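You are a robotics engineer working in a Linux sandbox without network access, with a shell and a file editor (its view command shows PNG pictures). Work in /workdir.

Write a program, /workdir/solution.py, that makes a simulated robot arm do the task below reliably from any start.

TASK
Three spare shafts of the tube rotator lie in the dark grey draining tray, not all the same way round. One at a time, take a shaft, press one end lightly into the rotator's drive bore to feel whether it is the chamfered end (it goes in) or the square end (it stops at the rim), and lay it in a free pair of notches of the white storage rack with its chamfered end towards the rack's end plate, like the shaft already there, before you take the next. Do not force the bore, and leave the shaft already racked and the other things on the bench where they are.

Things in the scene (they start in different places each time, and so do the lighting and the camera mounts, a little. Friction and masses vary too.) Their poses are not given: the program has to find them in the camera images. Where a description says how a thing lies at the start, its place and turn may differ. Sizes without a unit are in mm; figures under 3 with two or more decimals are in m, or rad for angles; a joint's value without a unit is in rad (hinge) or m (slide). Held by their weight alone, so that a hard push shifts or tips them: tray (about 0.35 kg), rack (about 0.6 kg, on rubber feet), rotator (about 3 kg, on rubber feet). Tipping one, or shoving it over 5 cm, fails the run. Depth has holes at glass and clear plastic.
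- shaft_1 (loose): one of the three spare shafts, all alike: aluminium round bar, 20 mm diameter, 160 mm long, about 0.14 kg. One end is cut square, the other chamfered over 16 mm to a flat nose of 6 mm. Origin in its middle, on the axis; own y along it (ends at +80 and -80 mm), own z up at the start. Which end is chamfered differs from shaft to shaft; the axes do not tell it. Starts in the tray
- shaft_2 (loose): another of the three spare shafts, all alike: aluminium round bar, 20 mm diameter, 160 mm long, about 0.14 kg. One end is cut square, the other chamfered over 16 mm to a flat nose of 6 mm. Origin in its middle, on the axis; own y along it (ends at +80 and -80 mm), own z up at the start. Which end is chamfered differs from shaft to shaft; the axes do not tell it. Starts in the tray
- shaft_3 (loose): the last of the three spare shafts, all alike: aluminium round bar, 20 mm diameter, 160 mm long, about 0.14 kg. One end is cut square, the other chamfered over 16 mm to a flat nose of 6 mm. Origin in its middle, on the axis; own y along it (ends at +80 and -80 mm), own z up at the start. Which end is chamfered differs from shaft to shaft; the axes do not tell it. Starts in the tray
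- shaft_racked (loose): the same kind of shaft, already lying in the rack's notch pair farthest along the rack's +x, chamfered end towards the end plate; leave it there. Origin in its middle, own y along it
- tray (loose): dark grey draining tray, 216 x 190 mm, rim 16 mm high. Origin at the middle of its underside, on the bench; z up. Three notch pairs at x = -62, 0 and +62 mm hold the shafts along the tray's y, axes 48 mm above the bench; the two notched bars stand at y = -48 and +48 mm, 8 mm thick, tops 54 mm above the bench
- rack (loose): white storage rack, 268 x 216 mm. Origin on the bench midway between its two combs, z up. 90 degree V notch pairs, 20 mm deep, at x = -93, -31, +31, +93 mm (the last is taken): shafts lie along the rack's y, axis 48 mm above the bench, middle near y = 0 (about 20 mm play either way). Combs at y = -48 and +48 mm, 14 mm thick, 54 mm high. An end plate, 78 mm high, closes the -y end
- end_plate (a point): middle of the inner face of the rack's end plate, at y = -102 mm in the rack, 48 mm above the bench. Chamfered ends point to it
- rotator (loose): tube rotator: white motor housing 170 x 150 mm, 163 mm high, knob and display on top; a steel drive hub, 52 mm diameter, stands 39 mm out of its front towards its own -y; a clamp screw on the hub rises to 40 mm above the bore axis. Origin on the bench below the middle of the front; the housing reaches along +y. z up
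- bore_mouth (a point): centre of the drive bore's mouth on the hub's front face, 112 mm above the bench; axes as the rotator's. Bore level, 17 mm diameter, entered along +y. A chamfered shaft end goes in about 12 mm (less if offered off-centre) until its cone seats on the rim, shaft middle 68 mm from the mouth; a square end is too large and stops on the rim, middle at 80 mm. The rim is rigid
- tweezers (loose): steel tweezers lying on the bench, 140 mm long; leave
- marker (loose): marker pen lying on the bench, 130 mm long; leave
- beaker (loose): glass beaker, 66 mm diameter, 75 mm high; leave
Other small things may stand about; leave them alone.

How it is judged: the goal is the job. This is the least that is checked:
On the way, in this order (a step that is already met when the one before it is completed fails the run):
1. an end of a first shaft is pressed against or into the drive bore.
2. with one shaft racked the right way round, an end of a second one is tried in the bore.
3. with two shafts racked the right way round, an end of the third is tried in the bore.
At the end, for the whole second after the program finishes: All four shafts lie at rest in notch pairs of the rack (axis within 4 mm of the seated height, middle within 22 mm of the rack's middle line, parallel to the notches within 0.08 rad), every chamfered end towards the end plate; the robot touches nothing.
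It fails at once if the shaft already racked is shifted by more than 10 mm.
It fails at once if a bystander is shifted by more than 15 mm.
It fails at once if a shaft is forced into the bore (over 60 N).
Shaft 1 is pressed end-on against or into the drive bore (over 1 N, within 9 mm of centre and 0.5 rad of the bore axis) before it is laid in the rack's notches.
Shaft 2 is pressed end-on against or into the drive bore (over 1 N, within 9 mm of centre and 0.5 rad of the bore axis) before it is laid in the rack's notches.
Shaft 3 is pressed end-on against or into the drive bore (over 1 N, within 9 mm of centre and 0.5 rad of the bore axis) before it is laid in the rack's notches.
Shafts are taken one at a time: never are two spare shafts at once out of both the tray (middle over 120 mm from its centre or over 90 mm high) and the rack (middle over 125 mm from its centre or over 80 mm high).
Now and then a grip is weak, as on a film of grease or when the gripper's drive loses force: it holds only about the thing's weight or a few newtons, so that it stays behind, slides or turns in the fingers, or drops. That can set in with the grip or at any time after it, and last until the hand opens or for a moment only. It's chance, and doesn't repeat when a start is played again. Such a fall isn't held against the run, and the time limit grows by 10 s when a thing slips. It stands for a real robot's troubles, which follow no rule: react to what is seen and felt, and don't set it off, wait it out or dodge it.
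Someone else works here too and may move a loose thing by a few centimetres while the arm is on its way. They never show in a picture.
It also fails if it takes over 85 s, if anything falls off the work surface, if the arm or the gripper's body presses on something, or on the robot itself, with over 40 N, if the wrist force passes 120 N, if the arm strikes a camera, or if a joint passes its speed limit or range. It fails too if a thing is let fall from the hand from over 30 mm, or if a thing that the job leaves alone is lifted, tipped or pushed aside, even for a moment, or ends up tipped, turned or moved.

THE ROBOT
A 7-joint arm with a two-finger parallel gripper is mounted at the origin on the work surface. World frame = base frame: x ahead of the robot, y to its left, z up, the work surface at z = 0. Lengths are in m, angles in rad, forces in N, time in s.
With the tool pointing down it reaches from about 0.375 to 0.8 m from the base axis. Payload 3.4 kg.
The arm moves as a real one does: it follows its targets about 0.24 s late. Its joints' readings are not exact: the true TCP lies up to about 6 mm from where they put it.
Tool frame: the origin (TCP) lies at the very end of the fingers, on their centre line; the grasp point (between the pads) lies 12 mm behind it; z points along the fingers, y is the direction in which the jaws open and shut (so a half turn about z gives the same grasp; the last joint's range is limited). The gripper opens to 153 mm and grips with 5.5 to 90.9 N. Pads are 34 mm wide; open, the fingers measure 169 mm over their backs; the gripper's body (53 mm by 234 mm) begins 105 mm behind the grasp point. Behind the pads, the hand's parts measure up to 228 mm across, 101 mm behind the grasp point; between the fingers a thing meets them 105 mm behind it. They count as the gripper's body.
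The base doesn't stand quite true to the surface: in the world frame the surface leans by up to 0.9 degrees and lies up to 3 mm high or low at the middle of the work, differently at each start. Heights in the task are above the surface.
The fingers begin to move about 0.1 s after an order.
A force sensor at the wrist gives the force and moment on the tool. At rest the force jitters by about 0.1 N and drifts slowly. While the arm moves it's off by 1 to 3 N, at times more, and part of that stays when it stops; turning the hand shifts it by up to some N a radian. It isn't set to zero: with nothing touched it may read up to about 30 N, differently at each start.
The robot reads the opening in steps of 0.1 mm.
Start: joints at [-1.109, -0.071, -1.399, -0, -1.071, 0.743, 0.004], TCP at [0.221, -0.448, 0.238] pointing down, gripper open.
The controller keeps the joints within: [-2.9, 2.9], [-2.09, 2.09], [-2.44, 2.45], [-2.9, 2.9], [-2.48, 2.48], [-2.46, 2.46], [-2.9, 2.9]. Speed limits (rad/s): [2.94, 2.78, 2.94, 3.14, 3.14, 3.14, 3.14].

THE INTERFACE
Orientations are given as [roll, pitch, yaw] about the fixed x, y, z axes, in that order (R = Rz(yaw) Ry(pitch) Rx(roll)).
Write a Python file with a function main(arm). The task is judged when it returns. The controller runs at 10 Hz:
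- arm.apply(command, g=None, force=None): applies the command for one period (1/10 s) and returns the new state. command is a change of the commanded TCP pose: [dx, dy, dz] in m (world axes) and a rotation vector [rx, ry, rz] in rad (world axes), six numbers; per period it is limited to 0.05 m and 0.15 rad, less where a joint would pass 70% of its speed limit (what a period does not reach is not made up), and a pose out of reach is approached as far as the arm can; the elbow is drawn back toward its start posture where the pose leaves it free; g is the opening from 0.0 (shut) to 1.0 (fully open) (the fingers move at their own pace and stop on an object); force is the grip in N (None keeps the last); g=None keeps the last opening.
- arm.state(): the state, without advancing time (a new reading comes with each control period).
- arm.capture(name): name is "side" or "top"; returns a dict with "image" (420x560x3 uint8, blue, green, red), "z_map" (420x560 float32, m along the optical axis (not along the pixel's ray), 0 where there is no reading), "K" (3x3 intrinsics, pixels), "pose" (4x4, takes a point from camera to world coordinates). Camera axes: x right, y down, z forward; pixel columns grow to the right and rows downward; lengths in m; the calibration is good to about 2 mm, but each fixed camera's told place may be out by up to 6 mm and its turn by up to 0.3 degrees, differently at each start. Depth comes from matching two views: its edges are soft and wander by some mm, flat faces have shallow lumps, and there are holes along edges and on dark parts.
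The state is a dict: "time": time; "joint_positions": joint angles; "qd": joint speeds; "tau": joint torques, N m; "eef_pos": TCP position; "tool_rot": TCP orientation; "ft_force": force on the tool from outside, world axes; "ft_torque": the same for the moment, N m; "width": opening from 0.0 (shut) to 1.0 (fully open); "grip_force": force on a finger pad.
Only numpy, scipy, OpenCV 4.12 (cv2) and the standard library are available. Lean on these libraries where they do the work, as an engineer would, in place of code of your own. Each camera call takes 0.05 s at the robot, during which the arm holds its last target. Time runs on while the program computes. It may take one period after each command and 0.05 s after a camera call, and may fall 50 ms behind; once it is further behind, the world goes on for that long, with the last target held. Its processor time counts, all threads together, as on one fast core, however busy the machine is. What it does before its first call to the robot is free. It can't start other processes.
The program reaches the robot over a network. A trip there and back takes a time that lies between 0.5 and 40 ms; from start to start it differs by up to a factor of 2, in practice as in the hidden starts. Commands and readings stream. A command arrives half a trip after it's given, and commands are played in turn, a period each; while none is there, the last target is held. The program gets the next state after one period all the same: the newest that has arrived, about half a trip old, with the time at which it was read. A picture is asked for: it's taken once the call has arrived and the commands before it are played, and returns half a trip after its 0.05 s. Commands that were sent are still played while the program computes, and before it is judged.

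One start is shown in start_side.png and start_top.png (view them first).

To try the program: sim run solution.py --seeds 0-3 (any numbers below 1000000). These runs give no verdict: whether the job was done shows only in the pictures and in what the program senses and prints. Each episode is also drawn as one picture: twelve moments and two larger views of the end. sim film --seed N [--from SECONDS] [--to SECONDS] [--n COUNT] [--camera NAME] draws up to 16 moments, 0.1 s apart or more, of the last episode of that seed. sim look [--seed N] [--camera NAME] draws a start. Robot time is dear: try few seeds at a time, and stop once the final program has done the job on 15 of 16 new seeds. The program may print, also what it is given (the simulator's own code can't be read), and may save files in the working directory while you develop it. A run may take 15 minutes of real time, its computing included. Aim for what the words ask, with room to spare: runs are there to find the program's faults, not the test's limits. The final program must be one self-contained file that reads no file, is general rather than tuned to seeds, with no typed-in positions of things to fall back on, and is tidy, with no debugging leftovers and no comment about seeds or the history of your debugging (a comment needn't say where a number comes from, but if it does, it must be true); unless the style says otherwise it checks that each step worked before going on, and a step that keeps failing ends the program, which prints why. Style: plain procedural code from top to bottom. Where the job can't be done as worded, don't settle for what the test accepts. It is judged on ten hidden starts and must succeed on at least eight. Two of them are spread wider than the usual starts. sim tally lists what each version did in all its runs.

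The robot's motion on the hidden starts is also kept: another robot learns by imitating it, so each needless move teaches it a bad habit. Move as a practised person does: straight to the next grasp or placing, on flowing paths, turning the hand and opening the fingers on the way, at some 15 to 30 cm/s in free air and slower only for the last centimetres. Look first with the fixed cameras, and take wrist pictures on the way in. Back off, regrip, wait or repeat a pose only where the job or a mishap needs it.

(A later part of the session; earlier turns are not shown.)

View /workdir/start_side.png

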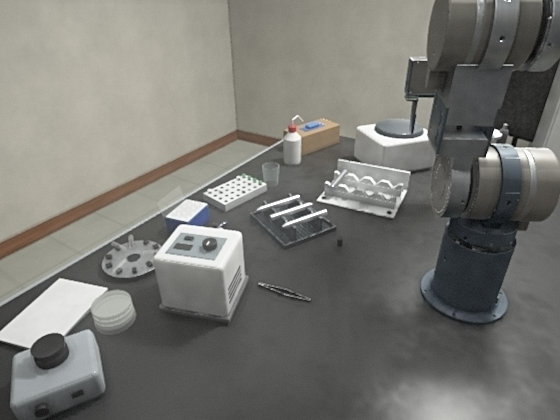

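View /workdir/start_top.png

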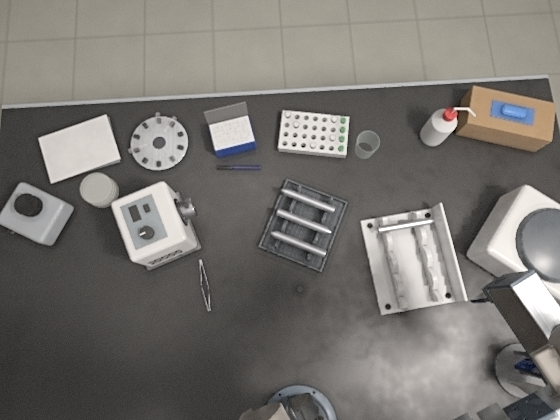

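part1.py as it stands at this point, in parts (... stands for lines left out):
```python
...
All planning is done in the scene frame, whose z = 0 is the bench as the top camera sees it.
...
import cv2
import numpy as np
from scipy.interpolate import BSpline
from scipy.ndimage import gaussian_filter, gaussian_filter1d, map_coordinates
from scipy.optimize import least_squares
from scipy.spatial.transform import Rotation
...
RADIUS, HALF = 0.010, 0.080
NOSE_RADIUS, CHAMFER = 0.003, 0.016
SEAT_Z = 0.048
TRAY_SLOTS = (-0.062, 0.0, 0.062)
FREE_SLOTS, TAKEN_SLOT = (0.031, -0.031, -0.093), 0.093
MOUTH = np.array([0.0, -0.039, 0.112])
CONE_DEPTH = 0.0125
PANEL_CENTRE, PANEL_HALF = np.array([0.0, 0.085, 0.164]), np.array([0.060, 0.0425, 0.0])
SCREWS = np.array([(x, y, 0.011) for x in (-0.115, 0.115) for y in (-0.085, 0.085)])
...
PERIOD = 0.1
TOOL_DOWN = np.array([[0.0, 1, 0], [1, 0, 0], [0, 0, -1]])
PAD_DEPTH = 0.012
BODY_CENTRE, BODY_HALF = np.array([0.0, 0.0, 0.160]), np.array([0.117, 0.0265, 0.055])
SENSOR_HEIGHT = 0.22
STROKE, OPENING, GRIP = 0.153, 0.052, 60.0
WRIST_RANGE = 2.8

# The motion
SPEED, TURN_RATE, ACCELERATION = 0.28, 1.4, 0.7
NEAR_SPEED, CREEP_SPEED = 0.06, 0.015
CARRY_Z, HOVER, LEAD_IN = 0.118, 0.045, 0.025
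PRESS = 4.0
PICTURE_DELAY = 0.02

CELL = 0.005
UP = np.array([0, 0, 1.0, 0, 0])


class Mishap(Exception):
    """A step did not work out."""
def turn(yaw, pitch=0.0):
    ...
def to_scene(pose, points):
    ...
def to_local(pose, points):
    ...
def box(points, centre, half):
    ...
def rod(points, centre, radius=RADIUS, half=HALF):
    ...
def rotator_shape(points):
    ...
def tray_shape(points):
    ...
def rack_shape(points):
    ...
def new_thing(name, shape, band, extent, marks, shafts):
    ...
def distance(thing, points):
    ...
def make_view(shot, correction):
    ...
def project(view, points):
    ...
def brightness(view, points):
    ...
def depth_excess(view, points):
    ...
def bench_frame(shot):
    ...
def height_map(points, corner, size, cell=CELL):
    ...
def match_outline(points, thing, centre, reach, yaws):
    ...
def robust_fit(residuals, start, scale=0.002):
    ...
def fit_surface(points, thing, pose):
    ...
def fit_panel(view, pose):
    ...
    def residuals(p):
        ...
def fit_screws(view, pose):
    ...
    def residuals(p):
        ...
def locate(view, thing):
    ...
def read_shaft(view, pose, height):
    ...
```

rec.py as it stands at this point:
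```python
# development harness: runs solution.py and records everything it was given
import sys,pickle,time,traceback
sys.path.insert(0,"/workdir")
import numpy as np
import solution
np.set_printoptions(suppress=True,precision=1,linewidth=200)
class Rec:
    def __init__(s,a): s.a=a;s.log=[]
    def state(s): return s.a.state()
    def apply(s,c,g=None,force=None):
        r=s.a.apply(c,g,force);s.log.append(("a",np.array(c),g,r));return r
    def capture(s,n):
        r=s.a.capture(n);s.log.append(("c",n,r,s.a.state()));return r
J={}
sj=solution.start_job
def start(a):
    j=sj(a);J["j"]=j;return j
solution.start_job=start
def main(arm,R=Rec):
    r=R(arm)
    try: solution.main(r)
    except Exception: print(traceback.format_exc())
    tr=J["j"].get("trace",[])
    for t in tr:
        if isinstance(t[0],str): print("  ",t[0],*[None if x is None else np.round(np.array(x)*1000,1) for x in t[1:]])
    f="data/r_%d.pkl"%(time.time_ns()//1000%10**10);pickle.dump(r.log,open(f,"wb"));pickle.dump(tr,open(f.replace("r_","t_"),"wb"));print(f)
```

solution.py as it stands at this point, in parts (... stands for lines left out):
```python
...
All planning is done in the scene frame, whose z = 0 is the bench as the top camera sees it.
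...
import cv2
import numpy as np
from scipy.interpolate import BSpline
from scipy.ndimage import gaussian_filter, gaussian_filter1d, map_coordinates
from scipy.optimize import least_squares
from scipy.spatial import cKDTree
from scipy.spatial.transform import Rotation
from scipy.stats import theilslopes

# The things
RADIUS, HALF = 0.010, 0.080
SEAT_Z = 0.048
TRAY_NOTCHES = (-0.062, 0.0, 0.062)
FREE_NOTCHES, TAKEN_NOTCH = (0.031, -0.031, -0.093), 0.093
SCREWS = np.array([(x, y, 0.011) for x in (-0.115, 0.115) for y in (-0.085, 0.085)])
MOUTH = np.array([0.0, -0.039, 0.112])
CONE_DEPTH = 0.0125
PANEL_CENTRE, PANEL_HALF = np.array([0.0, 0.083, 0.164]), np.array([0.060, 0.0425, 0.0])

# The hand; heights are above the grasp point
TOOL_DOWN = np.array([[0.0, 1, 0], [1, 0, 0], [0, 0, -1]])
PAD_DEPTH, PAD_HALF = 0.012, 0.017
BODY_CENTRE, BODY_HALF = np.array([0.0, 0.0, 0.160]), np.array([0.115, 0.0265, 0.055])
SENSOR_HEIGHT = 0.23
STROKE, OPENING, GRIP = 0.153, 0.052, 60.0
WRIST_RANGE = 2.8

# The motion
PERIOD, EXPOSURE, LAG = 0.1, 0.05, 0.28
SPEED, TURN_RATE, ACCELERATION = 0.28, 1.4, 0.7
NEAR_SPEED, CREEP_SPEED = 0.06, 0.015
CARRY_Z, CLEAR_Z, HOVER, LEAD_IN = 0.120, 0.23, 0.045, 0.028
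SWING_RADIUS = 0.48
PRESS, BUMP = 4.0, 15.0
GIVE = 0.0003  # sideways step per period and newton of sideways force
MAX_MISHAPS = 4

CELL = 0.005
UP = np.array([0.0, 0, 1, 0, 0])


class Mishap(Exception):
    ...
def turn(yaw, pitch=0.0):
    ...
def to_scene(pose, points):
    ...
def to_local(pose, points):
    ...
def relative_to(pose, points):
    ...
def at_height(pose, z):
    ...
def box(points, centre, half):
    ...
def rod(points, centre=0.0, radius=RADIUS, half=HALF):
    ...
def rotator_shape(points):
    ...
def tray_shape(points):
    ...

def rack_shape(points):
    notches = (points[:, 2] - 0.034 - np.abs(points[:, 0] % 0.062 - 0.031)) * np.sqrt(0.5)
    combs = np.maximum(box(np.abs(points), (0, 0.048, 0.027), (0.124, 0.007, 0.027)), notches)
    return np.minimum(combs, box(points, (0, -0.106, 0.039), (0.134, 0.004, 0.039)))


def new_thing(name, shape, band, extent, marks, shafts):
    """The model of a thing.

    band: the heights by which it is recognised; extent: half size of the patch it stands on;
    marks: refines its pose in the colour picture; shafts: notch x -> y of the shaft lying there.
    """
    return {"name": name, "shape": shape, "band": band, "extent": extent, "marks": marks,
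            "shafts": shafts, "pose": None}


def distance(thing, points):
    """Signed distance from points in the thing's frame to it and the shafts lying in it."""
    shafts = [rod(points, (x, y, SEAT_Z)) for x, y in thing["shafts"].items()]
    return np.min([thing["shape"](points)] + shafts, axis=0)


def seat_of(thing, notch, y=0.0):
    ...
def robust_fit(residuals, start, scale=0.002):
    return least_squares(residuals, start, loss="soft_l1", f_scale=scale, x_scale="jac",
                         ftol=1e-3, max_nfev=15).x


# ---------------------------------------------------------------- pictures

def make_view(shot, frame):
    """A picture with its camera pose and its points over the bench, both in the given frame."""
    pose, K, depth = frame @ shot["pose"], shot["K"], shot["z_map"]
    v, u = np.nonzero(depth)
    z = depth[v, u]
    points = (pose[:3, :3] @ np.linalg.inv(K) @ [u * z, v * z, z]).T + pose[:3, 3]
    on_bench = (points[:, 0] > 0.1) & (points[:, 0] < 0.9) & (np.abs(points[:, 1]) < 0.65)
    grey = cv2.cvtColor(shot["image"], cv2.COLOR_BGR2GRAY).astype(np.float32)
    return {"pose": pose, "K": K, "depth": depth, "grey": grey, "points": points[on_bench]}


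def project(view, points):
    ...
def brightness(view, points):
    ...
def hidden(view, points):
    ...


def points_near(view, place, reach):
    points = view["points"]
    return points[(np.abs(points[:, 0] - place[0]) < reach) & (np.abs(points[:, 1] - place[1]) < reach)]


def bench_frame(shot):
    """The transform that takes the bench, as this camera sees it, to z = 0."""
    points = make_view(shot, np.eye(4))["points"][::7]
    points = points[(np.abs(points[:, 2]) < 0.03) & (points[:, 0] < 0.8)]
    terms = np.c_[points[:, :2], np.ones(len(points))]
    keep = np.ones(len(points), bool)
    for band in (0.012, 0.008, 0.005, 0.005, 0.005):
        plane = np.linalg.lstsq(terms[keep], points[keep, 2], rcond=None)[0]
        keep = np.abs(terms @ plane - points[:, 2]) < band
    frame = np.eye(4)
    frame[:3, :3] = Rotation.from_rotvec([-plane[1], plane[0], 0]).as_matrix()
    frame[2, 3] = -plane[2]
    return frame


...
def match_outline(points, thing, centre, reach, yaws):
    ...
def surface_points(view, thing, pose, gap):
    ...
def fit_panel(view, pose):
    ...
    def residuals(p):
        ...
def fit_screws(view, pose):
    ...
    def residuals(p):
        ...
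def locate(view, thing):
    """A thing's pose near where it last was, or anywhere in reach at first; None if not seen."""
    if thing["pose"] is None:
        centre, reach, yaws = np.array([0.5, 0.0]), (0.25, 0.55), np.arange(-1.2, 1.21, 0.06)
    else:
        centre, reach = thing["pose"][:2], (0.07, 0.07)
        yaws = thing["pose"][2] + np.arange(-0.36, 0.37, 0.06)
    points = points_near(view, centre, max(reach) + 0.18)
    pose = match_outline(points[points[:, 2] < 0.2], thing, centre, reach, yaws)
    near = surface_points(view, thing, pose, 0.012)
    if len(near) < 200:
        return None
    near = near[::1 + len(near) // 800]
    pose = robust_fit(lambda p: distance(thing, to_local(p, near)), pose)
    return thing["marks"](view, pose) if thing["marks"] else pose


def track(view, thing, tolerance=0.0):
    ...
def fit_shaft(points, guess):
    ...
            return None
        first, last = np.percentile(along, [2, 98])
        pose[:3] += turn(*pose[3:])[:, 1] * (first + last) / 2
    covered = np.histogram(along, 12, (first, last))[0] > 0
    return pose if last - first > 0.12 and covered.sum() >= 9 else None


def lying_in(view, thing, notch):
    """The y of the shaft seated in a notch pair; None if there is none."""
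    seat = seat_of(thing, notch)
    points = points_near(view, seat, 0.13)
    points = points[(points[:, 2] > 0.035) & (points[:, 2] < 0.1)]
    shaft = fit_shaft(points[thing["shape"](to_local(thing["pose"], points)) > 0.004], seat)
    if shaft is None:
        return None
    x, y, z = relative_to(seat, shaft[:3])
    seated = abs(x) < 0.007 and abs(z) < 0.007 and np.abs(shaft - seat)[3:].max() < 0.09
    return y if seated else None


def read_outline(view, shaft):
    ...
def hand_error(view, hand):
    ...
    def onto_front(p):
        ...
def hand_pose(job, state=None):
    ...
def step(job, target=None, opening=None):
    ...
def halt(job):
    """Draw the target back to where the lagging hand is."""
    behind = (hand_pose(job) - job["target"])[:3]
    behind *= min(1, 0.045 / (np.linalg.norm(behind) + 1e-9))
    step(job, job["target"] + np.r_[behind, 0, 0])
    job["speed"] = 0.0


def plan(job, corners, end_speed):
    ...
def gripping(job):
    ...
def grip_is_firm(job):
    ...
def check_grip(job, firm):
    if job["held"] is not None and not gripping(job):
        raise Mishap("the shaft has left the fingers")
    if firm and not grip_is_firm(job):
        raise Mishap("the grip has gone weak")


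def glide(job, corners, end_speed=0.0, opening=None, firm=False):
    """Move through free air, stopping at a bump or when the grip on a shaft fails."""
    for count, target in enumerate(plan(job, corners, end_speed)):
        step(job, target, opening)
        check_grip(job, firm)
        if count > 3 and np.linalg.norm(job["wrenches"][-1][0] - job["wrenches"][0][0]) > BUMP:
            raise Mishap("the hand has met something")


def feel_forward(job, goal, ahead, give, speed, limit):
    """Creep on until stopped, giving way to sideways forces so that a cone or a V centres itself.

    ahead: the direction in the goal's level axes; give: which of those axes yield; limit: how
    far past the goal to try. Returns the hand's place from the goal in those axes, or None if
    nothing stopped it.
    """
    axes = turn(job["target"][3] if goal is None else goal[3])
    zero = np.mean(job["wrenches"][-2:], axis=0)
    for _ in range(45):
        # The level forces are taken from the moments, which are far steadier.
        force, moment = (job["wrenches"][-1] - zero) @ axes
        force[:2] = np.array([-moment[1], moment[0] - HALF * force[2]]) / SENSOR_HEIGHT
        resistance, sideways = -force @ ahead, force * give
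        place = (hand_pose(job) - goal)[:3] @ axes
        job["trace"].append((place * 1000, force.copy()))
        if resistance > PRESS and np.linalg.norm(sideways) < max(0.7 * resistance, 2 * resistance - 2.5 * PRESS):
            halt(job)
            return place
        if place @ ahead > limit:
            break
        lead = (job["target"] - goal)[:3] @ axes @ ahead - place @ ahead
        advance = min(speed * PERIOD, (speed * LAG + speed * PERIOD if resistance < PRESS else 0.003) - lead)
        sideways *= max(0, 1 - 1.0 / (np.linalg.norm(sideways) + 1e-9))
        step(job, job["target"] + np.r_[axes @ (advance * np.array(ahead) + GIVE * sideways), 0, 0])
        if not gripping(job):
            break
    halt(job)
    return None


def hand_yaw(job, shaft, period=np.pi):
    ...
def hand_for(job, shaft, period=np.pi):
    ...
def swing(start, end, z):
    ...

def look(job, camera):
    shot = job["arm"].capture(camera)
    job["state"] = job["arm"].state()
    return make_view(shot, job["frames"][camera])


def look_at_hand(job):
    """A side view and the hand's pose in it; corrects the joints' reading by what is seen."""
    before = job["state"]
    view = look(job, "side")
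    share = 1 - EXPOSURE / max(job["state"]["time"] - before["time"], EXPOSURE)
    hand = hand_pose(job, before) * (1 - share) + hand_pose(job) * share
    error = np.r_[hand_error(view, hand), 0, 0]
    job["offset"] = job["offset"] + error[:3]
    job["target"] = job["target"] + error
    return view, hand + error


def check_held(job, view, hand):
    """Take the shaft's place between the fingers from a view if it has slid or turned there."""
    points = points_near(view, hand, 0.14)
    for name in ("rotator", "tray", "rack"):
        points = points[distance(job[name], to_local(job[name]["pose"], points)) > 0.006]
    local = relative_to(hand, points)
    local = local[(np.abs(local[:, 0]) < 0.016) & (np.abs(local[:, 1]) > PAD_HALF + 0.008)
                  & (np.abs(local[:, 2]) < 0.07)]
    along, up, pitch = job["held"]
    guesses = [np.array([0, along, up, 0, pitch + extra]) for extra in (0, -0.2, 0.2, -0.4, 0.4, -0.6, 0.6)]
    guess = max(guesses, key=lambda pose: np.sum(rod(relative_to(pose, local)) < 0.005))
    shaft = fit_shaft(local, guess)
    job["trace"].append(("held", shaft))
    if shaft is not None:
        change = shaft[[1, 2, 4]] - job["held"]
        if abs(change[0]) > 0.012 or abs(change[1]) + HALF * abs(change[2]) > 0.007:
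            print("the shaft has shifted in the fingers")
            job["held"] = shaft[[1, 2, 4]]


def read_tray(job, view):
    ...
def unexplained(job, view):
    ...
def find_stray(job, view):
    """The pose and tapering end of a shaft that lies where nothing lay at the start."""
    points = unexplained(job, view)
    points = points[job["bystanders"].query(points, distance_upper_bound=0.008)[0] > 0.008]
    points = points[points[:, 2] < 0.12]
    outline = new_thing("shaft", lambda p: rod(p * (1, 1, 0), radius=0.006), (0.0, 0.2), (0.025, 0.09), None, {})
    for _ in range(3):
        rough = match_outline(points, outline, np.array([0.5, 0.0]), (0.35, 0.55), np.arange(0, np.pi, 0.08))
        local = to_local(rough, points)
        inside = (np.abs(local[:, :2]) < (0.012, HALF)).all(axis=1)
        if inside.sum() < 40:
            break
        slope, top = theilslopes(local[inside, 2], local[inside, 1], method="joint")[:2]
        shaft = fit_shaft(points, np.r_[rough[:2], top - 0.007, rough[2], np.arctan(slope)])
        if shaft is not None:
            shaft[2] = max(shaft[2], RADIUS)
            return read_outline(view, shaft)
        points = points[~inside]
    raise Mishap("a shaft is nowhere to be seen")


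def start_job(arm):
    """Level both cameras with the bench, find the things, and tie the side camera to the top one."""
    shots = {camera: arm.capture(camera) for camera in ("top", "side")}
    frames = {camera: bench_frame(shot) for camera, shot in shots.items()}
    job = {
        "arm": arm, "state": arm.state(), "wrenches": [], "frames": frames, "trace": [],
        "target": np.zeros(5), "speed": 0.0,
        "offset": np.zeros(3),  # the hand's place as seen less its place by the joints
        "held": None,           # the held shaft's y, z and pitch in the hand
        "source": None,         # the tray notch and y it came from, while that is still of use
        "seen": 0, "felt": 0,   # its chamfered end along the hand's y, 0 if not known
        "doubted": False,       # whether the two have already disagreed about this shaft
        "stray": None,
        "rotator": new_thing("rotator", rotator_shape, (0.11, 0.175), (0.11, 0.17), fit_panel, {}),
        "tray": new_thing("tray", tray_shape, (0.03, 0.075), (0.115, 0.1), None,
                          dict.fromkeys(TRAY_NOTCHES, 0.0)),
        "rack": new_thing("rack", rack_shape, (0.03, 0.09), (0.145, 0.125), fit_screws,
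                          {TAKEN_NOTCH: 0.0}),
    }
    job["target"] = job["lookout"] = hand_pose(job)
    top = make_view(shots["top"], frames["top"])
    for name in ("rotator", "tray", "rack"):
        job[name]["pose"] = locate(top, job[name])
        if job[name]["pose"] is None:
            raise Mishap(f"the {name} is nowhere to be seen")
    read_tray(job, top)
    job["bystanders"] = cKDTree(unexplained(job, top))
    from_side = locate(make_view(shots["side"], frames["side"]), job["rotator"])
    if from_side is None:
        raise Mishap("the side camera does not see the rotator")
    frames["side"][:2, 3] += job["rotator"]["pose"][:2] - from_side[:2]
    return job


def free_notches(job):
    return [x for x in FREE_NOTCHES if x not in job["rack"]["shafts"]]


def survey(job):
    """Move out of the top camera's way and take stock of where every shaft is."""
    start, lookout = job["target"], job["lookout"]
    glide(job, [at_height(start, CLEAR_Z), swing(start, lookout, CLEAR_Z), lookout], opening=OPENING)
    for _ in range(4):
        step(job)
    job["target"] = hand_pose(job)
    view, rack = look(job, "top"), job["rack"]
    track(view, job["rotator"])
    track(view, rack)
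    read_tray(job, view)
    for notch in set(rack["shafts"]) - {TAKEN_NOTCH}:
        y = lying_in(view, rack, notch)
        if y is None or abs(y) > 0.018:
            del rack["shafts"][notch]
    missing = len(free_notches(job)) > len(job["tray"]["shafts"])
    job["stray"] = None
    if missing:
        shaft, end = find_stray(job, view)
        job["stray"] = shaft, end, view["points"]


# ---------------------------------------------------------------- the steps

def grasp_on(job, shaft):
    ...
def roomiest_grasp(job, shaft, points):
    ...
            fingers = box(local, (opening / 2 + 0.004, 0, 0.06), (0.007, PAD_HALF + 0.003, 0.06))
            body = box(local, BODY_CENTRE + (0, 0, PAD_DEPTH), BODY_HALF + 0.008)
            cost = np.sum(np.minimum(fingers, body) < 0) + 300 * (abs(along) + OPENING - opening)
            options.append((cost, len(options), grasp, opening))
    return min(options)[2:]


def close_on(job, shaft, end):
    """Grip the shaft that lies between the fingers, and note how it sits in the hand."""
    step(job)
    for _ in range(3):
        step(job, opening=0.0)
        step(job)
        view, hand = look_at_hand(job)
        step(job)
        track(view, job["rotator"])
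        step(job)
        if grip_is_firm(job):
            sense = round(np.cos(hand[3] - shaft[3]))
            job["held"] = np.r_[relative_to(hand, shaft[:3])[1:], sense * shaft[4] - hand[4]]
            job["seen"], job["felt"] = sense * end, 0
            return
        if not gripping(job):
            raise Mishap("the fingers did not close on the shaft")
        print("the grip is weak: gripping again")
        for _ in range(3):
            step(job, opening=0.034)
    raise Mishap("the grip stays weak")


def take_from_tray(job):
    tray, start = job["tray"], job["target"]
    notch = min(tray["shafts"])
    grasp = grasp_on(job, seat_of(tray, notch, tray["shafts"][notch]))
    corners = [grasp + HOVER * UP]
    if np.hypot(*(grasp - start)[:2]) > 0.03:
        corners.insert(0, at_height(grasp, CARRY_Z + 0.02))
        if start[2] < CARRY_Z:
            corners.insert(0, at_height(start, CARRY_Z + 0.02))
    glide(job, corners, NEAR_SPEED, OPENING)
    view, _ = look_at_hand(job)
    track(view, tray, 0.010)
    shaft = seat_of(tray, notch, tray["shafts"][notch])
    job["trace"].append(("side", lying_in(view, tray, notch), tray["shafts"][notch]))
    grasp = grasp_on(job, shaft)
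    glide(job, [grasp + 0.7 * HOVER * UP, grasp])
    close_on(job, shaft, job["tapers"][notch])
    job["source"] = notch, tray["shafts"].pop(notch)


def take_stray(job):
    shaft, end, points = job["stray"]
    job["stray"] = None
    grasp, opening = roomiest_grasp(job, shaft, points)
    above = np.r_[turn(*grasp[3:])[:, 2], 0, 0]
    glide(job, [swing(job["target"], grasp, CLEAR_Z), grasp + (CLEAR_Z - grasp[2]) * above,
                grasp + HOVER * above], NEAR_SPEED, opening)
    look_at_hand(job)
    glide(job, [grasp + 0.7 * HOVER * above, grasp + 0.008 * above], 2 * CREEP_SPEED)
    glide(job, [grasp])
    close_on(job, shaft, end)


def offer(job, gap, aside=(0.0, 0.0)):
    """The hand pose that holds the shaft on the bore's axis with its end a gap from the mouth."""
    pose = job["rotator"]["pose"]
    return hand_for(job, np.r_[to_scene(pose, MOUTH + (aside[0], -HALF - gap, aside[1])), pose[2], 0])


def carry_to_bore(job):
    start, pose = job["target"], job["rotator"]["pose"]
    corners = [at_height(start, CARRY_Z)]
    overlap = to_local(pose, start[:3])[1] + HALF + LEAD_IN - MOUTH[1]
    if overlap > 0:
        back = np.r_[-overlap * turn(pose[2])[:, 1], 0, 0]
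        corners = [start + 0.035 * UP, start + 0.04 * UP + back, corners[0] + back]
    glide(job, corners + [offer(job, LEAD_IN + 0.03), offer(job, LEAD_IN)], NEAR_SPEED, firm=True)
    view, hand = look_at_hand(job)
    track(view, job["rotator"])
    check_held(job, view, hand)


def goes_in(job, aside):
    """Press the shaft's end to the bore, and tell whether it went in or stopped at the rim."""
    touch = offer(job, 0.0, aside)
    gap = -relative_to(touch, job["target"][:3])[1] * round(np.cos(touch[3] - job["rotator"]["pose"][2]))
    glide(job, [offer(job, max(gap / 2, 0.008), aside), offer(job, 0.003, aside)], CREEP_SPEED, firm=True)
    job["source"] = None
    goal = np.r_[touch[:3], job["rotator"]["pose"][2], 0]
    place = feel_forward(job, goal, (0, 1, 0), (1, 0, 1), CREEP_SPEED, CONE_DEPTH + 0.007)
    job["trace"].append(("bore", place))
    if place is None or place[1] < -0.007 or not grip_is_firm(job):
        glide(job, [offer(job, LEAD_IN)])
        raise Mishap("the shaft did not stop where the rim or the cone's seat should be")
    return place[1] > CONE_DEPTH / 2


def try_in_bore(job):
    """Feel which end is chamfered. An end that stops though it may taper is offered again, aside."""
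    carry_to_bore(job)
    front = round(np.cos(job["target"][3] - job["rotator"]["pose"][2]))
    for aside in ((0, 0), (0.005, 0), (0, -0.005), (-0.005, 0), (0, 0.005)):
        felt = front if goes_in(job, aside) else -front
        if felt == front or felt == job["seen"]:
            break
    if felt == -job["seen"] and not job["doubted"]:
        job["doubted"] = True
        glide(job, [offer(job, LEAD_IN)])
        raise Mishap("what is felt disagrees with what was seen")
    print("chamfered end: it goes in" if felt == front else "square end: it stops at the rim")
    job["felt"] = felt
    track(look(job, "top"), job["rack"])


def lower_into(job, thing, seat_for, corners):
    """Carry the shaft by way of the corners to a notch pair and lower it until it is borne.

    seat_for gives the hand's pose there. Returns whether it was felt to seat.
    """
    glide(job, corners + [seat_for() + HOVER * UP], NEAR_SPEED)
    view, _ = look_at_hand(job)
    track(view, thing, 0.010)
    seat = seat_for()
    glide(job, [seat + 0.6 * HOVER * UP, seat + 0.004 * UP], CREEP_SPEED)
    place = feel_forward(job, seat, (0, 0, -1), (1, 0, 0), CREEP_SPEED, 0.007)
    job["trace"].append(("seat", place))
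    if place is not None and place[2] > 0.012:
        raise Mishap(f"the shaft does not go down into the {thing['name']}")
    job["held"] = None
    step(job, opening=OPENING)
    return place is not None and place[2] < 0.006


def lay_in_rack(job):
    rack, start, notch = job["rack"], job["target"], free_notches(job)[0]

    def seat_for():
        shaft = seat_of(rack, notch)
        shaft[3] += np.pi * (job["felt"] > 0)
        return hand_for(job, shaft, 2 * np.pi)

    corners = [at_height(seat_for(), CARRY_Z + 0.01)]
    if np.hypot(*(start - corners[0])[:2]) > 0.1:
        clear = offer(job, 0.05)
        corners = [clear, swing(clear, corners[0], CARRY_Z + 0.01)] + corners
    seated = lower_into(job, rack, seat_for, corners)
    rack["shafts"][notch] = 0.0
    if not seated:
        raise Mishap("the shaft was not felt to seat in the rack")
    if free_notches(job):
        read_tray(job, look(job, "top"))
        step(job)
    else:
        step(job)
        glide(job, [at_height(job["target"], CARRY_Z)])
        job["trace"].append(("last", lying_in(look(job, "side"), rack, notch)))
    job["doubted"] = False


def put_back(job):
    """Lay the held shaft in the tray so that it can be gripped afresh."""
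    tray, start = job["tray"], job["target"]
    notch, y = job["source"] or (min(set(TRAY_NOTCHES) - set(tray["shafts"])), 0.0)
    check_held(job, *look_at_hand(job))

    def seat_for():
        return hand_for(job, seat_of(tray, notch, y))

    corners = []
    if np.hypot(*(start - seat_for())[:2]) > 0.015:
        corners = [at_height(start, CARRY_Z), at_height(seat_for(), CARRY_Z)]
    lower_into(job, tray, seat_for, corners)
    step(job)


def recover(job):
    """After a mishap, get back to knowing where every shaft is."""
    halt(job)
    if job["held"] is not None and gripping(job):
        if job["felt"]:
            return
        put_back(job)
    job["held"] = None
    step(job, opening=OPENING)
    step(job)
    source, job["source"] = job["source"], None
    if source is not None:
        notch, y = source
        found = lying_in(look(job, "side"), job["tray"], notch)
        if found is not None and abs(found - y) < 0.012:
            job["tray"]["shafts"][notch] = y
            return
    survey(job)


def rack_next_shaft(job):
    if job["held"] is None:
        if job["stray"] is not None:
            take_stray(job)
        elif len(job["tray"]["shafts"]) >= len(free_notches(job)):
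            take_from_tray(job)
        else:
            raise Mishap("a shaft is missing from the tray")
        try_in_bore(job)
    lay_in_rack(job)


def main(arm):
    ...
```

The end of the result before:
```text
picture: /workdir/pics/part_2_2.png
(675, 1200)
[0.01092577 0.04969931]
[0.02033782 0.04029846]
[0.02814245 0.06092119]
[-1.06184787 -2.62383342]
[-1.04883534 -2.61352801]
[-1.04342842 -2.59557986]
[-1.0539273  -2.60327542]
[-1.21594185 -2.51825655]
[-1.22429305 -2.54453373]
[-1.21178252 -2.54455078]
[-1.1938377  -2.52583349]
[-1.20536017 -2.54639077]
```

```bash
cd /workdir; cat > ed.py <<'E'
import re
def rep(s,a,b):
    assert s.count(a)==1,(s.count(a),a); return s.replace(a,b)
def fn(s,name,new):
    m=re.search(r'^def %s\(.*?(?=^\n\n\S|\Z)'%name,s,re.S|re.M); assert m,name
    if not new: return s[:m.start()]+s[m.end()+2:]
    return s[:m.start()]+new.lstrip("\n")+s[m.end():]
E
python3 - <<'E'
from ed import *
s=open('solution.py').read()
s=rep(s,"PERIOD, EXPOSURE, LAG = 0.1, 0.05, 0.28","PERIOD, EXPOSURE = 0.1, 0.05")
s=rep(s,"NEAR_SPEED, CREEP_SPEED = 0.06, 0.015","NEAR_SPEED, CREEP_SPEED = 0.07, 0.015")
s=rep(s,"PRESS, BUMP = 4.0, 15.0\nGIVE = 0.0003","PRESS = 4.0\nBUMP_FORCE, BUMP_MOMENT = 12.0, 1.3\nGIVE = 0.0004")
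s=rep(s,"[0.115, 0.0265, 0.055]","[0.1155, 0.0265, 0.055]")
s=fn(s,"new_thing",'''
def new_thing(name, shape, band, extent, marks, shafts):
    """The model of a thing.

    band: the heights by which it is recognised; extent: half size of the patch it stands on;
    marks: camera -> refinement of its pose in the colour picture; shafts: notch x -> y of the
    shaft lying there; bias: camera -> how its pose there differs from that in the top view.
    """
    return {"name": name, "shape": shape, "band": band, "extent": extent, "marks": marks,
            "shafts": shafts, "pose": None, "bias": {"top": 0.0, "side": 0.0}}
''')
s=rep(s,"def make_view(shot, frame):","def make_view(camera, shot, frame):")
s=rep(s,'''return {"pose": pose, "K": K, "depth": depth, "grey": grey, "points": points[on_bench]}''','''return {"camera": camera, "pose": pose, "K": K, "depth": depth, "grey": grey,
            "points": points[on_bench]}''')
s=rep(s,"def bench_frame(shot):","def bench_frame(view):")
s=rep(s,'''    """The transform that takes the bench, as this camera sees it, to z = 0."""
    points = make_view(shot, np.eye(4))["points"][::7]''','''    """The transform that takes the bench in this view to z = 0."""
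    points = view["points"][::7]''')
s=rep(s,'''    return thing["marks"](view, pose) if thing["marks"] else pose''','''    refine = thing["marks"].get(view["camera"])
    return (refine(view, pose) if refine else pose) - thing["bias"][view["camera"]]''')
s=fn(s,"track",'''
def track(view, thing):
    """Update a thing's pose from a view; returns whether it has been moved.

    Without marks to go by, a side view counts only for a clear move, and any move is believed
    only if the new pose explains more of the points than the old.
    """
    old, new, camera = thing["pose"], locate(view, thing), view["camera"]
    if new is None:
        return False
    marked = camera in thing["marks"]
    moved = np.linalg.norm((new - old) * (1, 1, 0.1)) > (0.005 if marked else 0.010)
    if moved:
        before, after = (len(surface_points(view, thing, pose + thing["bias"][camera], 0.004))
                         for pose in (old, new))
        if after < (0.95 if marked else 1.15) * before:
            return False
        print(f"the {thing['name']} has been moved by {1000 * np.hypot(*(new - old)[:2]):.0f} mm")
    if moved or marked or camera == "top":
        thing["pose"] = new
    return moved
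''')
s=rep(s,'''def lying_in(view, thing, notch):
    """The y of the shaft seated in a notch pair; None if there is none."""''','''def lying_in(view, thing, notch, least_y=-1.0):
    """The y of the shaft seated in a notch pair, judged by points beyond least_y; None if there is none."""''')
s=rep(s,'''    shaft = fit_shaft(points[thing["shape"](to_local(thing["pose"], points)) > 0.004], seat)
''','''    local = to_local(thing["pose"], points)
    shaft = fit_shaft(points[(thing["shape"](local) > 0.004) & (local[:, 1] > least_y)], seat)
''')
s=rep(s,"behind *= min(1, 0.045 /","behind *= min(1, 0.025 /")
s=fn(s,"glide",'''
def glide(job, corners, end_speed=0.0, opening=None, firm=False):
    """Move through free air, stopping at a bump or when the grip on a shaft fails.

    firm: a weakened grip counts as failed. A start from rest may still be shedding a contact force.
    """
    unloading = 5 if job["speed"] == 0 else 0
    for count, target in enumerate(plan(job, corners, end_speed)):
        step(job, target, opening)
        check_grip(job, firm)
        change = np.linalg.norm(job["wrenches"][-1] - job["wrenches"][0], axis=1)
        if count >= unloading and (change > (BUMP_FORCE, BUMP_MOMENT)).any():
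            raise Mishap("the hand has met something")
''')
s=fn(s,"feel_forward",'''
def feel_forward(job, goal, axes, ahead, give, enough, limit, firm=False):
    """Slow down towards a pose and creep on until stopped.

    The hand gives way to sideways forces, so that a cone or a V centres itself, until it is
    resisted head-on or is `enough` past the goal. `ahead` (the direction) and `give` (which
    axes yield) are in `axes`. Returns how far past the goal it stopped, None if not by `limit`.
    """
    ahead = np.array(ahead)
    slack = goal - job["target"]
    slack[:3] -= axes @ ahead * (slack[:3] @ axes @ ahead)
    zero = np.mean(job["wrenches"][-2:], axis=0)
    stop = None
    for _ in range(60):
        # The level forces are taken from the moments, which are far steadier.
        force, moment = (job["wrenches"][-1] - zero) @ axes
        force[:2] = np.array([-moment[1], moment[0] - HALF * force[2]]) / SENSOR_HEIGHT
        resistance, sideways = -force @ ahead, np.linalg.norm(force * give)
        depth, aim = ((pose - goal)[:3] @ axes @ ahead for pose in (hand_pose(job), job["target"]))
        job["trace"].append(((hand_pose(job) - goal)[:3] @ axes * 1000, force.copy()))
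        if depth < -0.012:
            stopped = resistance > 1.5 * PRESS
            zero = (zero + job["wrenches"][-1]) / 2
            sideways = 0.0
        else:
            head_on = depth > enough or sideways < 0.35 * resistance
            stopped = resistance > (PRESS if head_on else 4 * PRESS)
        if stopped:
            stop = depth
        if stopped or depth > limit:
            break
        advance = np.clip(-aim / 0.35, CREEP_SPEED, NEAR_SPEED) * PERIOD
        if resistance > PRESS:
            advance = min(advance, depth + 0.0025 - aim)
        yielding = GIVE * force * give * max(0, 1 - 1 / (sideways + 1e-9))
        slack /= 2
        step(job, job["target"] + slack + np.r_[axes @ (advance * ahead + yielding), 0, 0])
        check_grip(job, firm)
    halt(job)
    return stop
''')
s=rep(s,'return make_view(shot, job["frames"][camera])','return make_view(camera, shot, job["frames"][camera])')
s=fn(s,"look_at_hand",'''
def look_at_hand(job):
    """A side view and the hand's pose in it; corrects the joints' reading by what is seen."""
    before = job["state"]
    view = look(job, "side")
    share = 1 - EXPOSURE / max(job["state"]["time"] - before["time"], EXPOSURE)
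    hand = hand_pose(job, before) * (1 - share) + hand_pose(job) * share
    error = np.r_[hand_error(view, hand) * (0.6 if job["offset"].any() else 1.0), 0, 0]
    job["offset"] = job["offset"] + error[:3]
    job["target"] = job["target"] + error
    job["trace"].append(("offset", job["offset"]))
    return view, hand + error
''')
s=fn(s,"check_held","")
s=rep(s,"(0.025, 0.09), None, {})","(0.025, 0.09), {}, {})")
s=fn(s,"start_job",'''
def start_job(arm):
    """Level both cameras with the bench, find the things, and tie the side camera to the top one."""
    shots = {camera: arm.capture(camera) for camera in ("top", "side")}
    frames = {camera: bench_frame(make_view(camera, shot, np.eye(4))) for camera, shot in shots.items()}
    rotator = new_thing("rotator", rotator_shape, (0.11, 0.175), (0.11, 0.17),
                        {"top": fit_panel, "side": fit_panel}, {})
    tray = new_thing("tray", tray_shape, (0.03, 0.075), (0.115, 0.1), {}, dict.fromkeys(TRAY_NOTCHES, 0.0))
    rack = new_thing("rack", rack_shape, (0.03, 0.09), (0.145, 0.125), {"top": fit_screws},
                     {TAKEN_NOTCH: 0.0})
    job = {
        "arm": arm, "state": arm.state(), "wrenches": [], "frames": frames, "trace": [],
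        "rotator": rotator, "tray": tray, "rack": rack,
        "target": np.zeros(5), "speed": 0.0,
        "offset": np.zeros(3),  # the hand's place as seen less its place by the joints
        "held": None,           # the held shaft's y, z and pitch in the hand
        "source": None,         # its notch and y in the tray, as long as it would go back just so
        "seen": 0, "felt": 0,   # its chamfered end along the hand's y, 0 if not known
        "doubted": False,       # whether those two have already disagreed about it
        "unsure": None,         # a notch of the rack whose shaft may not be seated
        "stray": None,          # a dropped shaft's pose and tapering end, and the points around it
    }
    job["target"] = job["lookout"] = hand_pose(job)

    top = make_view("top", shots["top"], frames["top"])
    for thing in (rotator, tray, rack):
        thing["pose"] = locate(top, thing)
        if thing["pose"] is None:
            raise Mishap(f"the {thing['name']} is nowhere to be seen")
    read_tray(job, top)
    job["bystanders"] = cKDTree(unexplained(job, top))

    from_side = locate(make_view("side", shots["side"], frames["side"]), rotator)
    if from_side is None:
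        raise Mishap("the side camera does not see the rotator")
    frames["side"][:2, 3] += (rotator["pose"] - from_side)[:2]
    side = make_view("side", shots["side"], frames["side"])
    for thing in (rotator, tray, rack):
        pose = locate(side, thing)
        if pose is not None and np.hypot(*(pose - thing["pose"])[:2]) < 0.015:
            thing["bias"]["side"] = pose - thing["pose"]
    return job
''')
s=fn(s,"survey",'''
def survey(job):
    """Move out of the top camera's way and take stock of where every shaft is."""
    start, lookout = job["target"], job["lookout"]
    glide(job, [at_height(start, CLEAR_Z), swing(start, lookout, CLEAR_Z), lookout])
    for _ in range(4):
        step(job)
    job["target"] = hand_pose(job)
    view, rack = look(job, "top"), job["rack"]
    track(view, job["rotator"])
    track(view, rack)
    read_tray(job, view)
    if job["unsure"] is not None:
        y = lying_in(view, rack, job["unsure"], CLEAR_OF_PLATE)
        if y is None or y > 0.020:
            del rack["shafts"][job["unsure"]]
    job["unsure"] = job["stray"] = None
    if len(job["tray"]["shafts"]) < len(free_notches(job)):
        job["stray"] = (*find_stray(job, view), view["points"])
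''')
s=rep(s,"SCREWS = np","CLEAR_OF_PLATE = -0.088\nSCREWS = np")
i=s.index("def close_on")
s=s[:i]+'''def close_on(job, shaft, end):
    """Grip the shaft that lies between the fingers, and note how it sits in the hand."""
    step(job)
    step(job, opening=0.0)
    step(job)
    view, hand = look_at_hand(job)
    step(job)
    track(view, job["rotator"])
    if not gripping(job):
        step(job)
    if not gripping(job):
        raise Mishap("the fingers did not close on the shaft")
    sense = round(np.cos(hand[3] - shaft[3]))
    job["held"] = np.r_[relative_to(hand, shaft[:3])[1:], sense * shaft[4] - hand[4]]
    job["seen"], job["felt"], job["speed"] = sense * end, 0, 0.0


def take_from_tray(job):
    tray, start = job["tray"], job["target"]
    notch = min(tray["shafts"])
    y = tray["shafts"][notch]

    def grasp():
        return grasp_on(job, seat_of(tray, notch, np.clip(y, -BETWEEN_BARS, BETWEEN_BARS)))

    if np.hypot(*(grasp() - start)[:2]) > 0.008:
        corners = [at_height(start, CARRY_Z + 0.02)] if start[2] < CARRY_Z else []
        glide(job, corners + [at_height(grasp(), CARRY_Z + 0.02), grasp() + HOVER * UP], NEAR_SPEED, OPENING)
        if track(look_at_hand(job)[0], tray):
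            glide(job, [grasp() + HOVER * UP])
        glide(job, [grasp() + 0.7 * HOVER * UP, grasp()])
    else:
        glide(job, [grasp()])
    close_on(job, seat_of(tray, notch, y), job["tapers"][notch])
    job["source"] = notch, tray["shafts"].pop(notch)


def take_stray(job):
    (shaft, end, points), job["stray"] = job["stray"], None
    grasp, opening = roomiest_grasp(job, shaft, points)
    glide(job, [swing(job["target"], grasp, CLEAR_Z), at_height(grasp, CLEAR_Z), grasp + 1.5 * HOVER * UP],
          NEAR_SPEED, opening)
    look_at_hand(job)
    stop = feel_forward(job, grasp, np.eye(3), (0, 0, -1), (0, 0, 0), -1.0, -0.001)
    if stop is not None and stop < -0.005:
        raise Mishap("the fingers do not get down to the shaft")
    close_on(job, shaft, end)


def offer(job, gap, aside=(0.0, 0.0)):
    """The hand pose that holds the shaft on the bore's axis with its end a gap from the mouth."""
    pose = job["rotator"]["pose"]
    return hand_for(job, np.r_[to_scene(pose, MOUTH + (aside[0], -HALF - gap, aside[1])), pose[2], 0])


def drawn_back(job, gap):
    """The hand's pose, drawn straight back until the shaft is at least a gap before the mouth."""
    pose = job["rotator"]["pose"]
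    overlap = max(0, to_local(pose, job["target"][:3])[1] + HALF + gap - MOUTH[1])
    return job["target"] - np.r_[overlap * turn(pose[2])[:, 1], 0, 0]


def carry_to_bore(job):
    start, back = job["target"], drawn_back(job, LEAD_IN)
    corners = [at_height(back, CARRY_Z)]
    if np.any(back != start):
        corners = [start + 0.035 * UP, back + 0.04 * UP] + corners
    glide(job, corners + [offer(job, LEAD_IN + 0.03), offer(job, LEAD_IN)], firm=True)
    step(job)
    if track(look_at_hand(job)[0], job["rotator"]):
        glide(job, [drawn_back(job, LEAD_IN), offer(job, LEAD_IN)], firm=True)


def goes_in(job, aside):
    """Press the shaft's end to the bore, and tell whether it went in or stopped at the rim."""
    rotator = job["rotator"]
    job["source"] = None
    for _ in range(3):
        depth = feel_forward(job, offer(job, 0.0, aside), turn(rotator["pose"][2]), (0, 1, 0), (1, 0, 1),
                             0.75 * CONE_DEPTH, CONE_DEPTH + 0.007, firm=True)
        job["trace"].append(("bore", depth))
        if track(look(job, "side"), rotator):
            glide(job, [drawn_back(job, LEAD_IN), offer(job, LEAD_IN)], firm=True)
        elif depth is None or depth < -0.007:
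            raise Mishap("the shaft did not stop where the rim or the cone's seat should be")
        else:
            return depth > CONE_DEPTH / 2
    raise Mishap("the rotator does not stay in its place")


def try_in_bore(job):
    """Feel which end is chamfered. An end that stops though it may taper is offered again, aside."""
    carry_to_bore(job)
    front = round(np.cos(job["target"][3] - job["rotator"]["pose"][2]))
    went_in = goes_in(job, (0, 0))
    for aside in ((0.005, 0), (0, -0.005), (-0.005, 0), (0, 0.005)):
        if went_in or job["seen"] == -front:
            break
        glide(job, [drawn_back(job, 0.012), offer(job, 0.012, aside)], firm=True)
        step(job)
        step(job)
        went_in = goes_in(job, aside)
    felt = front if went_in else -front
    if felt == -job["seen"] and not job["doubted"]:
        job["doubted"] = True
        raise Mishap("what is felt disagrees with what was seen")
    print("chamfered end: it goes in" if went_in else "square end: it stops at the rim")
    job["felt"] = felt
    track(look(job, "top"), job["rack"])


def lower_into(job, thing, seat, too_high):
    """Bring the held shaft over a notch pair, lower it until it is borne, and open the fingers.

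    seat() gives the hand's pose there. Returns whether the shaft was felt to seat.
    """
    start, over = job["target"], at_height(seat(), CARRY_Z + 0.01)
    if np.hypot(*(over - start)[:2]) > 0.008:
        clear = drawn_back(job, 0.05) if start[2] > 0.1 else at_height(start, CARRY_Z)
        corners = [clear, swing(clear, over, over[2])] if np.hypot(*(over - clear)[:2]) > 0.15 else [clear]
        glide(job, corners + [over, seat() + HOVER * UP], NEAR_SPEED)
        if track(look(job, "side"), thing):
            glide(job, [seat() + HOVER * UP])
    goal = seat()
    depth = feel_forward(job, goal, turn(goal[3]), (0, 0, -1), (1, 0, 0), -0.0025, 0.005)
    job["trace"].append(("seat", depth))
    if depth is not None and depth < -too_high:
        glide(job, [at_height(job["target"], CARRY_Z)])
        track(look(job, "side"), thing)
        raise Mishap(f"the shaft does not go down into the {thing['name']}")
    job["held"] = None
    step(job, opening=OPENING)
    return depth is not None and depth > -0.006


def lay_in_rack(job):
    rack, notch = job["rack"], free_notches(job)[0]

    def seat():
        shaft = seat_of(rack, notch)
        shaft[3] += np.pi * (job["felt"] > 0)
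        return hand_for(job, shaft, 2 * np.pi)

    seated = lower_into(job, rack, seat, 0.015)
    rack["shafts"][notch], job["doubted"] = 0.0, False
    if free_notches(job):
        read_tray(job, look(job, "top"))
        step(job)
    else:
        step(job)
        step(job)
        glide(job, [at_height(job["target"], CARRY_Z + 0.02)])
        seated = seated and lying_in(look(job, "side"), rack, notch, CLEAR_OF_PLATE) is not None
    if not seated:
        job["unsure"] = notch
        raise Mishap("the shaft may not be seated in the rack")


def put_back(job):
    """Lay the held shaft in the tray to grip it afresh; returns whether it was felt to seat."""
    tray = job["tray"]
    notch, y = job["source"] or (min(set(TRAY_NOTCHES) - set(tray["shafts"])), 0.0)
    return lower_into(job, tray, lambda: hand_for(job, seat_of(tray, notch, y)), 0.025)


def recover(job):
    """After a mishap, get back to knowing where every shaft is."""
    halt(job)
    tray, source = job["tray"], job["source"]
    holding = job["held"] is not None and gripping(job)
    if holding and job["felt"]:
        return
    in_place = holding and put_back(job)
    job["held"] = job["source"] = None
    step(job, opening=OPENING)
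    step(job)
    if source and not holding and np.linalg.norm((job["target"] - seat_of(tray, *source))[:3]) < 0.05:
        in_place = lying_in(look(job, "side"), tray, source[0]) is not None
    if source and in_place:
        tray["shafts"][source[0]] = source[1]
    else:
        survey(job)


'''+s[s.index("def rack_next_shaft"):]
s=rep(s,"TRAY_NOTCHES = (-0.062, 0.0, 0.062)\n","TRAY_NOTCHES = (-0.062, 0.0, 0.062)\nBETWEEN_BARS = 0.016\n")
open('solution.py','w').write(s)

r=open('rec.py').read()
r=r.replace('''r=s.a.capture(n);s.log.append(("c",n,r,s.a.state()));return r''','''r=s.a.capture(n);s.log.append(("c",n,r,s.a.state()));return r''')
r=r.replace('''pickle.dump(r.log,open(f,"wb"))''','''[pickle.dump(r.log[i:i+150],open(f+".%d"%(i//150),"wb")) for i in range(0,len(r.log),150)]''')
r=r.replace('''    for t in tr:
        if isinstance(t[0],str): print("  ",t[0],*[None if x is None else np.round(np.array(x)*1000,1) for x in t[1:]])
''','''    for i,t in enumerate(tr):
        if isinstance(t[0],str) and t[0]!="offset": print("  ",t[0],"None" if t[1] is None else "%.1f"%(t[1]*1000),*tr[i-1])
    print("  offsets",*[t[1]*1000 for t in tr if isinstance(t[0],str) and t[0]=="offset"])
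''')
open('rec.py','w').write(r)
E
rm -f data/r_* data/t_*; sim run rec.py --seeds 2-7
```

```text
seed 2: ran (38.21 s, 0.38 s of it while the program computed)
  peaks (forces smoothed over 0.04 s; joint_speed as a share of its limit): {'wrist_N': 16.28, 'joint_speed': 0.59}; upsets: ['rotator was moved 19 mm at 5.1 s']
  printed:
    the rotator has been moved by 19 mm
    chamfered end: it goes in
    chamfered end: it goes in
    square end: it stops at the rim
    34.5 s: the shaft may not be seated in the rack
    all three shafts are racked
       bore 8.5 [ 2.3  8.5 -0.9] [-2.2 -9.3  0.9]
       seat -1.6 [0.5 0.4 1.6] [ 4.3 -0.8  7.4]
       bore 10.3 [-0.7 10.3 -0.9] [ 0.6 -5.5 -7.1]
       seat -2.1 [-1.  -0.2  2.1] [-8.  -6.1 14.3]
       bore -2.6 [ 0.1 -2.6  0.7] [ 0.3 -5.   0.6]
       seat -2.0 [-1.5 -0.4  2. ] [-8.7 -4.5 14.5]
      offsets [8.2 8.9 1.2] [9.8 7.9 0.6] [7.9 6.8 0.8] [7.  8.7 0.6] [6.1 9.  3. ] [5.2 7.7 0.7] [6.5 9.3 1.2] [8.4 8.6 1.1] [7.9 7.5 0.6]
    data/r_4496981806.pkl
seed 3: ran (36.92 s, 0.29 s of it while the program computed)
  peaks (forces smoothed over 0.04 s; joint_speed as a share of its limit): {'wrist_N': 17.39, 'joint_speed': 0.59}; upsets: ['rotator was moved 25 mm at 4.8 s']
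  printed:
    the rotator has been moved by 25 mm
    chamfered end: it goes in
    chamfered end: it goes in
    square end: it stops at the rim
    all three shafts are racked
       bore 15.3 [ 1.3 15.3  0.5] [ 2.3 -6.6  1.2]
       seat -1.4 [0.4 0.4 1.4] [ 2.6 -1.8  4. ]
       bore 10.3 [-2.1 10.3  0.2] [-4.7 -5.5  2.3]
       seat -2.4 [-3.2 -0.5  2.4] [-3.7 -0.9  5.5]
       bore -0.9 [ 0.2 -0.9  0.7] [ 1.  -4.8  0.3]
       seat -1.7 [-0.7 -0.2  1.7] [-7.5 -4.4 11.2]
      offsets [2.  0.7 5.2] [2.4 1.1 5. ] [0.8 0.5 4.8] [-2.3  0.1  4.8] [-1.4  0.2  4. ] [-3.3  0.5  4.1] [-1.   1.2  4.8] [1.  1.2 4.8] [0.3 0.4 4.7]
    data/r_4505426922.pkl
seed 4: ran (37.32 s, 0.36 s of it while the program computed)
  peaks (forces smoothed over 0.04 s; joint_speed as a share of its limit): {'wrist_N': 45.71, 'joint_speed': 0.59}
  printed:
    4.1 s: the grip has gone weak
    chamfered end: it goes in
    chamfered end: it goes in
    square end: it stops at the rim
    all three shafts are racked
       seat 0.7 [-0.3  0.7 -0.7] [ -7.8 -13.9  33.1]
       bore 11.0 [-1.3 11.   0.2] [-3.4 -6.3  0.8]
       seat -1.8 [0.5 0.4 1.8] [ 5.8 -2.9 10.1]
       bore 11.6 [ 0.7 11.6  0.8] [ 1.7 -5.5  1.6]
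       seat -0.8 [ 0.8 -0.6  0.8] [-2.6 -4.8 22.2]
       bore 0.2 [-0.1  0.2  0.6] [ 0.9 -7.2  0.8]
       seat -1.6 [-0.8 -0.3  1.6] [-5.7 -3.6 11. ]
      offsets [-4.5  0.8 -0.3] [-5.2  2.5 -1. ] [-4.   2.5 -0.9] [-5.5  2.1 -0.4] [-3.6  2.1 -1.5] [-1.8  1.  -1. ] [-2.5  1.2  0.5] [-4.7  2.4 -0.4] [-4.7  2.3  0.3] [-5.5  1.9  0.3]
    data/r_4501902973.pkl
seed 5: ran (35.13 s, 0.35 s of it while the program computed)
  peaks (forces smoothed over 0.04 s; joint_speed as a share of its limit): {'wrist_N': 25.86, 'joint_speed': 0.56}
  printed:
    square end: it stops at the rim
    chamfered end: it goes in
    chamfered end: it goes in
    all three shafts are racked
       bore 1.2 [-0.3  1.2 -0. ] [ 0.5 -6.8  1.2]
       seat 0.4 [-1.  -0.2 -0.4] [-6.3 -3.1  9.7]
       bore 14.0 [ 0.1 14.   0.2] [ 3.  -5.9  1.6]
       seat -1.3 [ 1.1 -0.2  1.3] [  6.9 -10.2  24.3]
       bore 10.8 [-0.9 10.8  0.1] [-2.9 -5.6  4. ]
       seat -2.1 [-2.  -0.1  2.1] [-7.  -4.7 11.5]
      offsets [0.8 4.2 0.3] [1.4 3.7 0.5] [-0.3  3.8  0.4] [1.6 4.  0.3] [ 1.5  4.3 -1.2] [-0.   3.9 -0.1] [ 0.1  4.  -0.1] [-1.   4.  -0.6] [-2.   4.   0.2]
    data/r_4496616676.pkl
seed 6: ran (50.88 s, 0.36 s of it while the program computed)
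  peaks (forces smoothed over 0.04 s; joint_speed as a share of its limit): {'wrist_N': 23.12, 'joint_speed': 0.55}
  printed:
    chamfered end: it goes in
    17.1 s: the grip has gone weak
    square end: it stops at the rim
    37.8 s: the grip has gone weak
    chamfered end: it goes in
    all three shafts are racked
       bore 9.9 [-0.1  9.9  0.3] [ 0.2 -4.6 -4.1]
       seat -1.6 [0.4 0.4 1.6] [ 5.  -2.1  8.6]
       seat -3.7 [-1.6  0.4  3.7] [-0.8 -4.8 12.6]
       bore -1.9 [-1.7 -1.9 -0.7] [-0.5 -7.6  0.7]
       seat -2.1 [-2.7 -1.2  2.1] [-7.  -4.2 12.5]
       seat -3.6 [-0.6 -1.1  3.6] [ 0.3 -2.4  5.9]
       bore 12.4 [-1.8 12.4 -0.2] [-2.1 -5.8  5.8]
       seat -2.1 [4.2 1.1 2.1] [ 7.3 -5.4 12.3]
      offsets [-3.5  3.   2.1] [-2.5  2.1  1.4] [-3.   2.1  2.4] [-2.3  2.7  2.9] [-0.3  2.4  2.3] [-0.5  2.4  2.4] [-1.5  2.5  1.7] [-3.1  2.1  0.9] [-3.6  1.6  2.8] [-4.7  1.3  3.3] [-4.4  1.8  1.7] [-5.1  2.1  0.8] [-4.6  2.   2.2]
    data/r_4539666254.pkl
seed 7: ran (47.35 s, 0.37 s of it while the program computed)
  peaks (forces smoothed over 0.04 s; joint_speed as a share of its limit): {'wrist_N': 19.42, 'joint_speed': 0.61}
  printed:
    5.0 s: the grip has gone weak
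    chamfered end: it goes in
    square end: it stops at the rim
    chamfered end: it goes in
    all three shafts are racked
       seat -6.9 [ 0.6 -0.4  6.9] [-1.5 -5.1 12.6]
       bore 11.9 [ 2.6 11.9 -1.2] [  0.5 -10.2   3.5]
       seat -0.5 [2.  1.2 0.5] [ 5.  -1.7  8.7]
       bore -0.1 [-2.1 -0.1 -0.3] [-0.5 -4.8  0.7]
       seat -4.8 [3.4 1.1 4.8] [10.2 -6.3 16.8]
       bore 11.9 [-1.7 11.9  0. ] [ 0.3 -6.4  2.8]
       seat -1.4 [-8.8 -1.4  1.4] [ 4.9 -0.3  6.3]
      offsets [-0.5 -0.3  2.1] [-0.7  0.4  2.6] [-0.6 -0.8  3. ] [-1.  -0.1  2.3] [-1.2  1.2  1.9] [-3.5  0.6  0.7] [-5.2  0.8  0.8] [-5.4  0.4  1.6] [-5.9  0.6  2.2] [-5.8  0.4  2.7] [-5.8  0.4  2.7]
    data/r_4538161097.pkl
seed 2 drawn, picture: /workdir/pics/film_34_2.png
seed 3 drawn, picture: /workdir/pics/film_34_3.png
seed 4 drawn, picture: /workdir/pics/film_34_4.png
seed 5 drawn, picture: /workdir/pics/film_34_5.png
seed 6 drawn, picture: /workdir/pics/film_34_6.png
seed 7 drawn, picture: /workdir/pics/film_34_7.png
6 run
```

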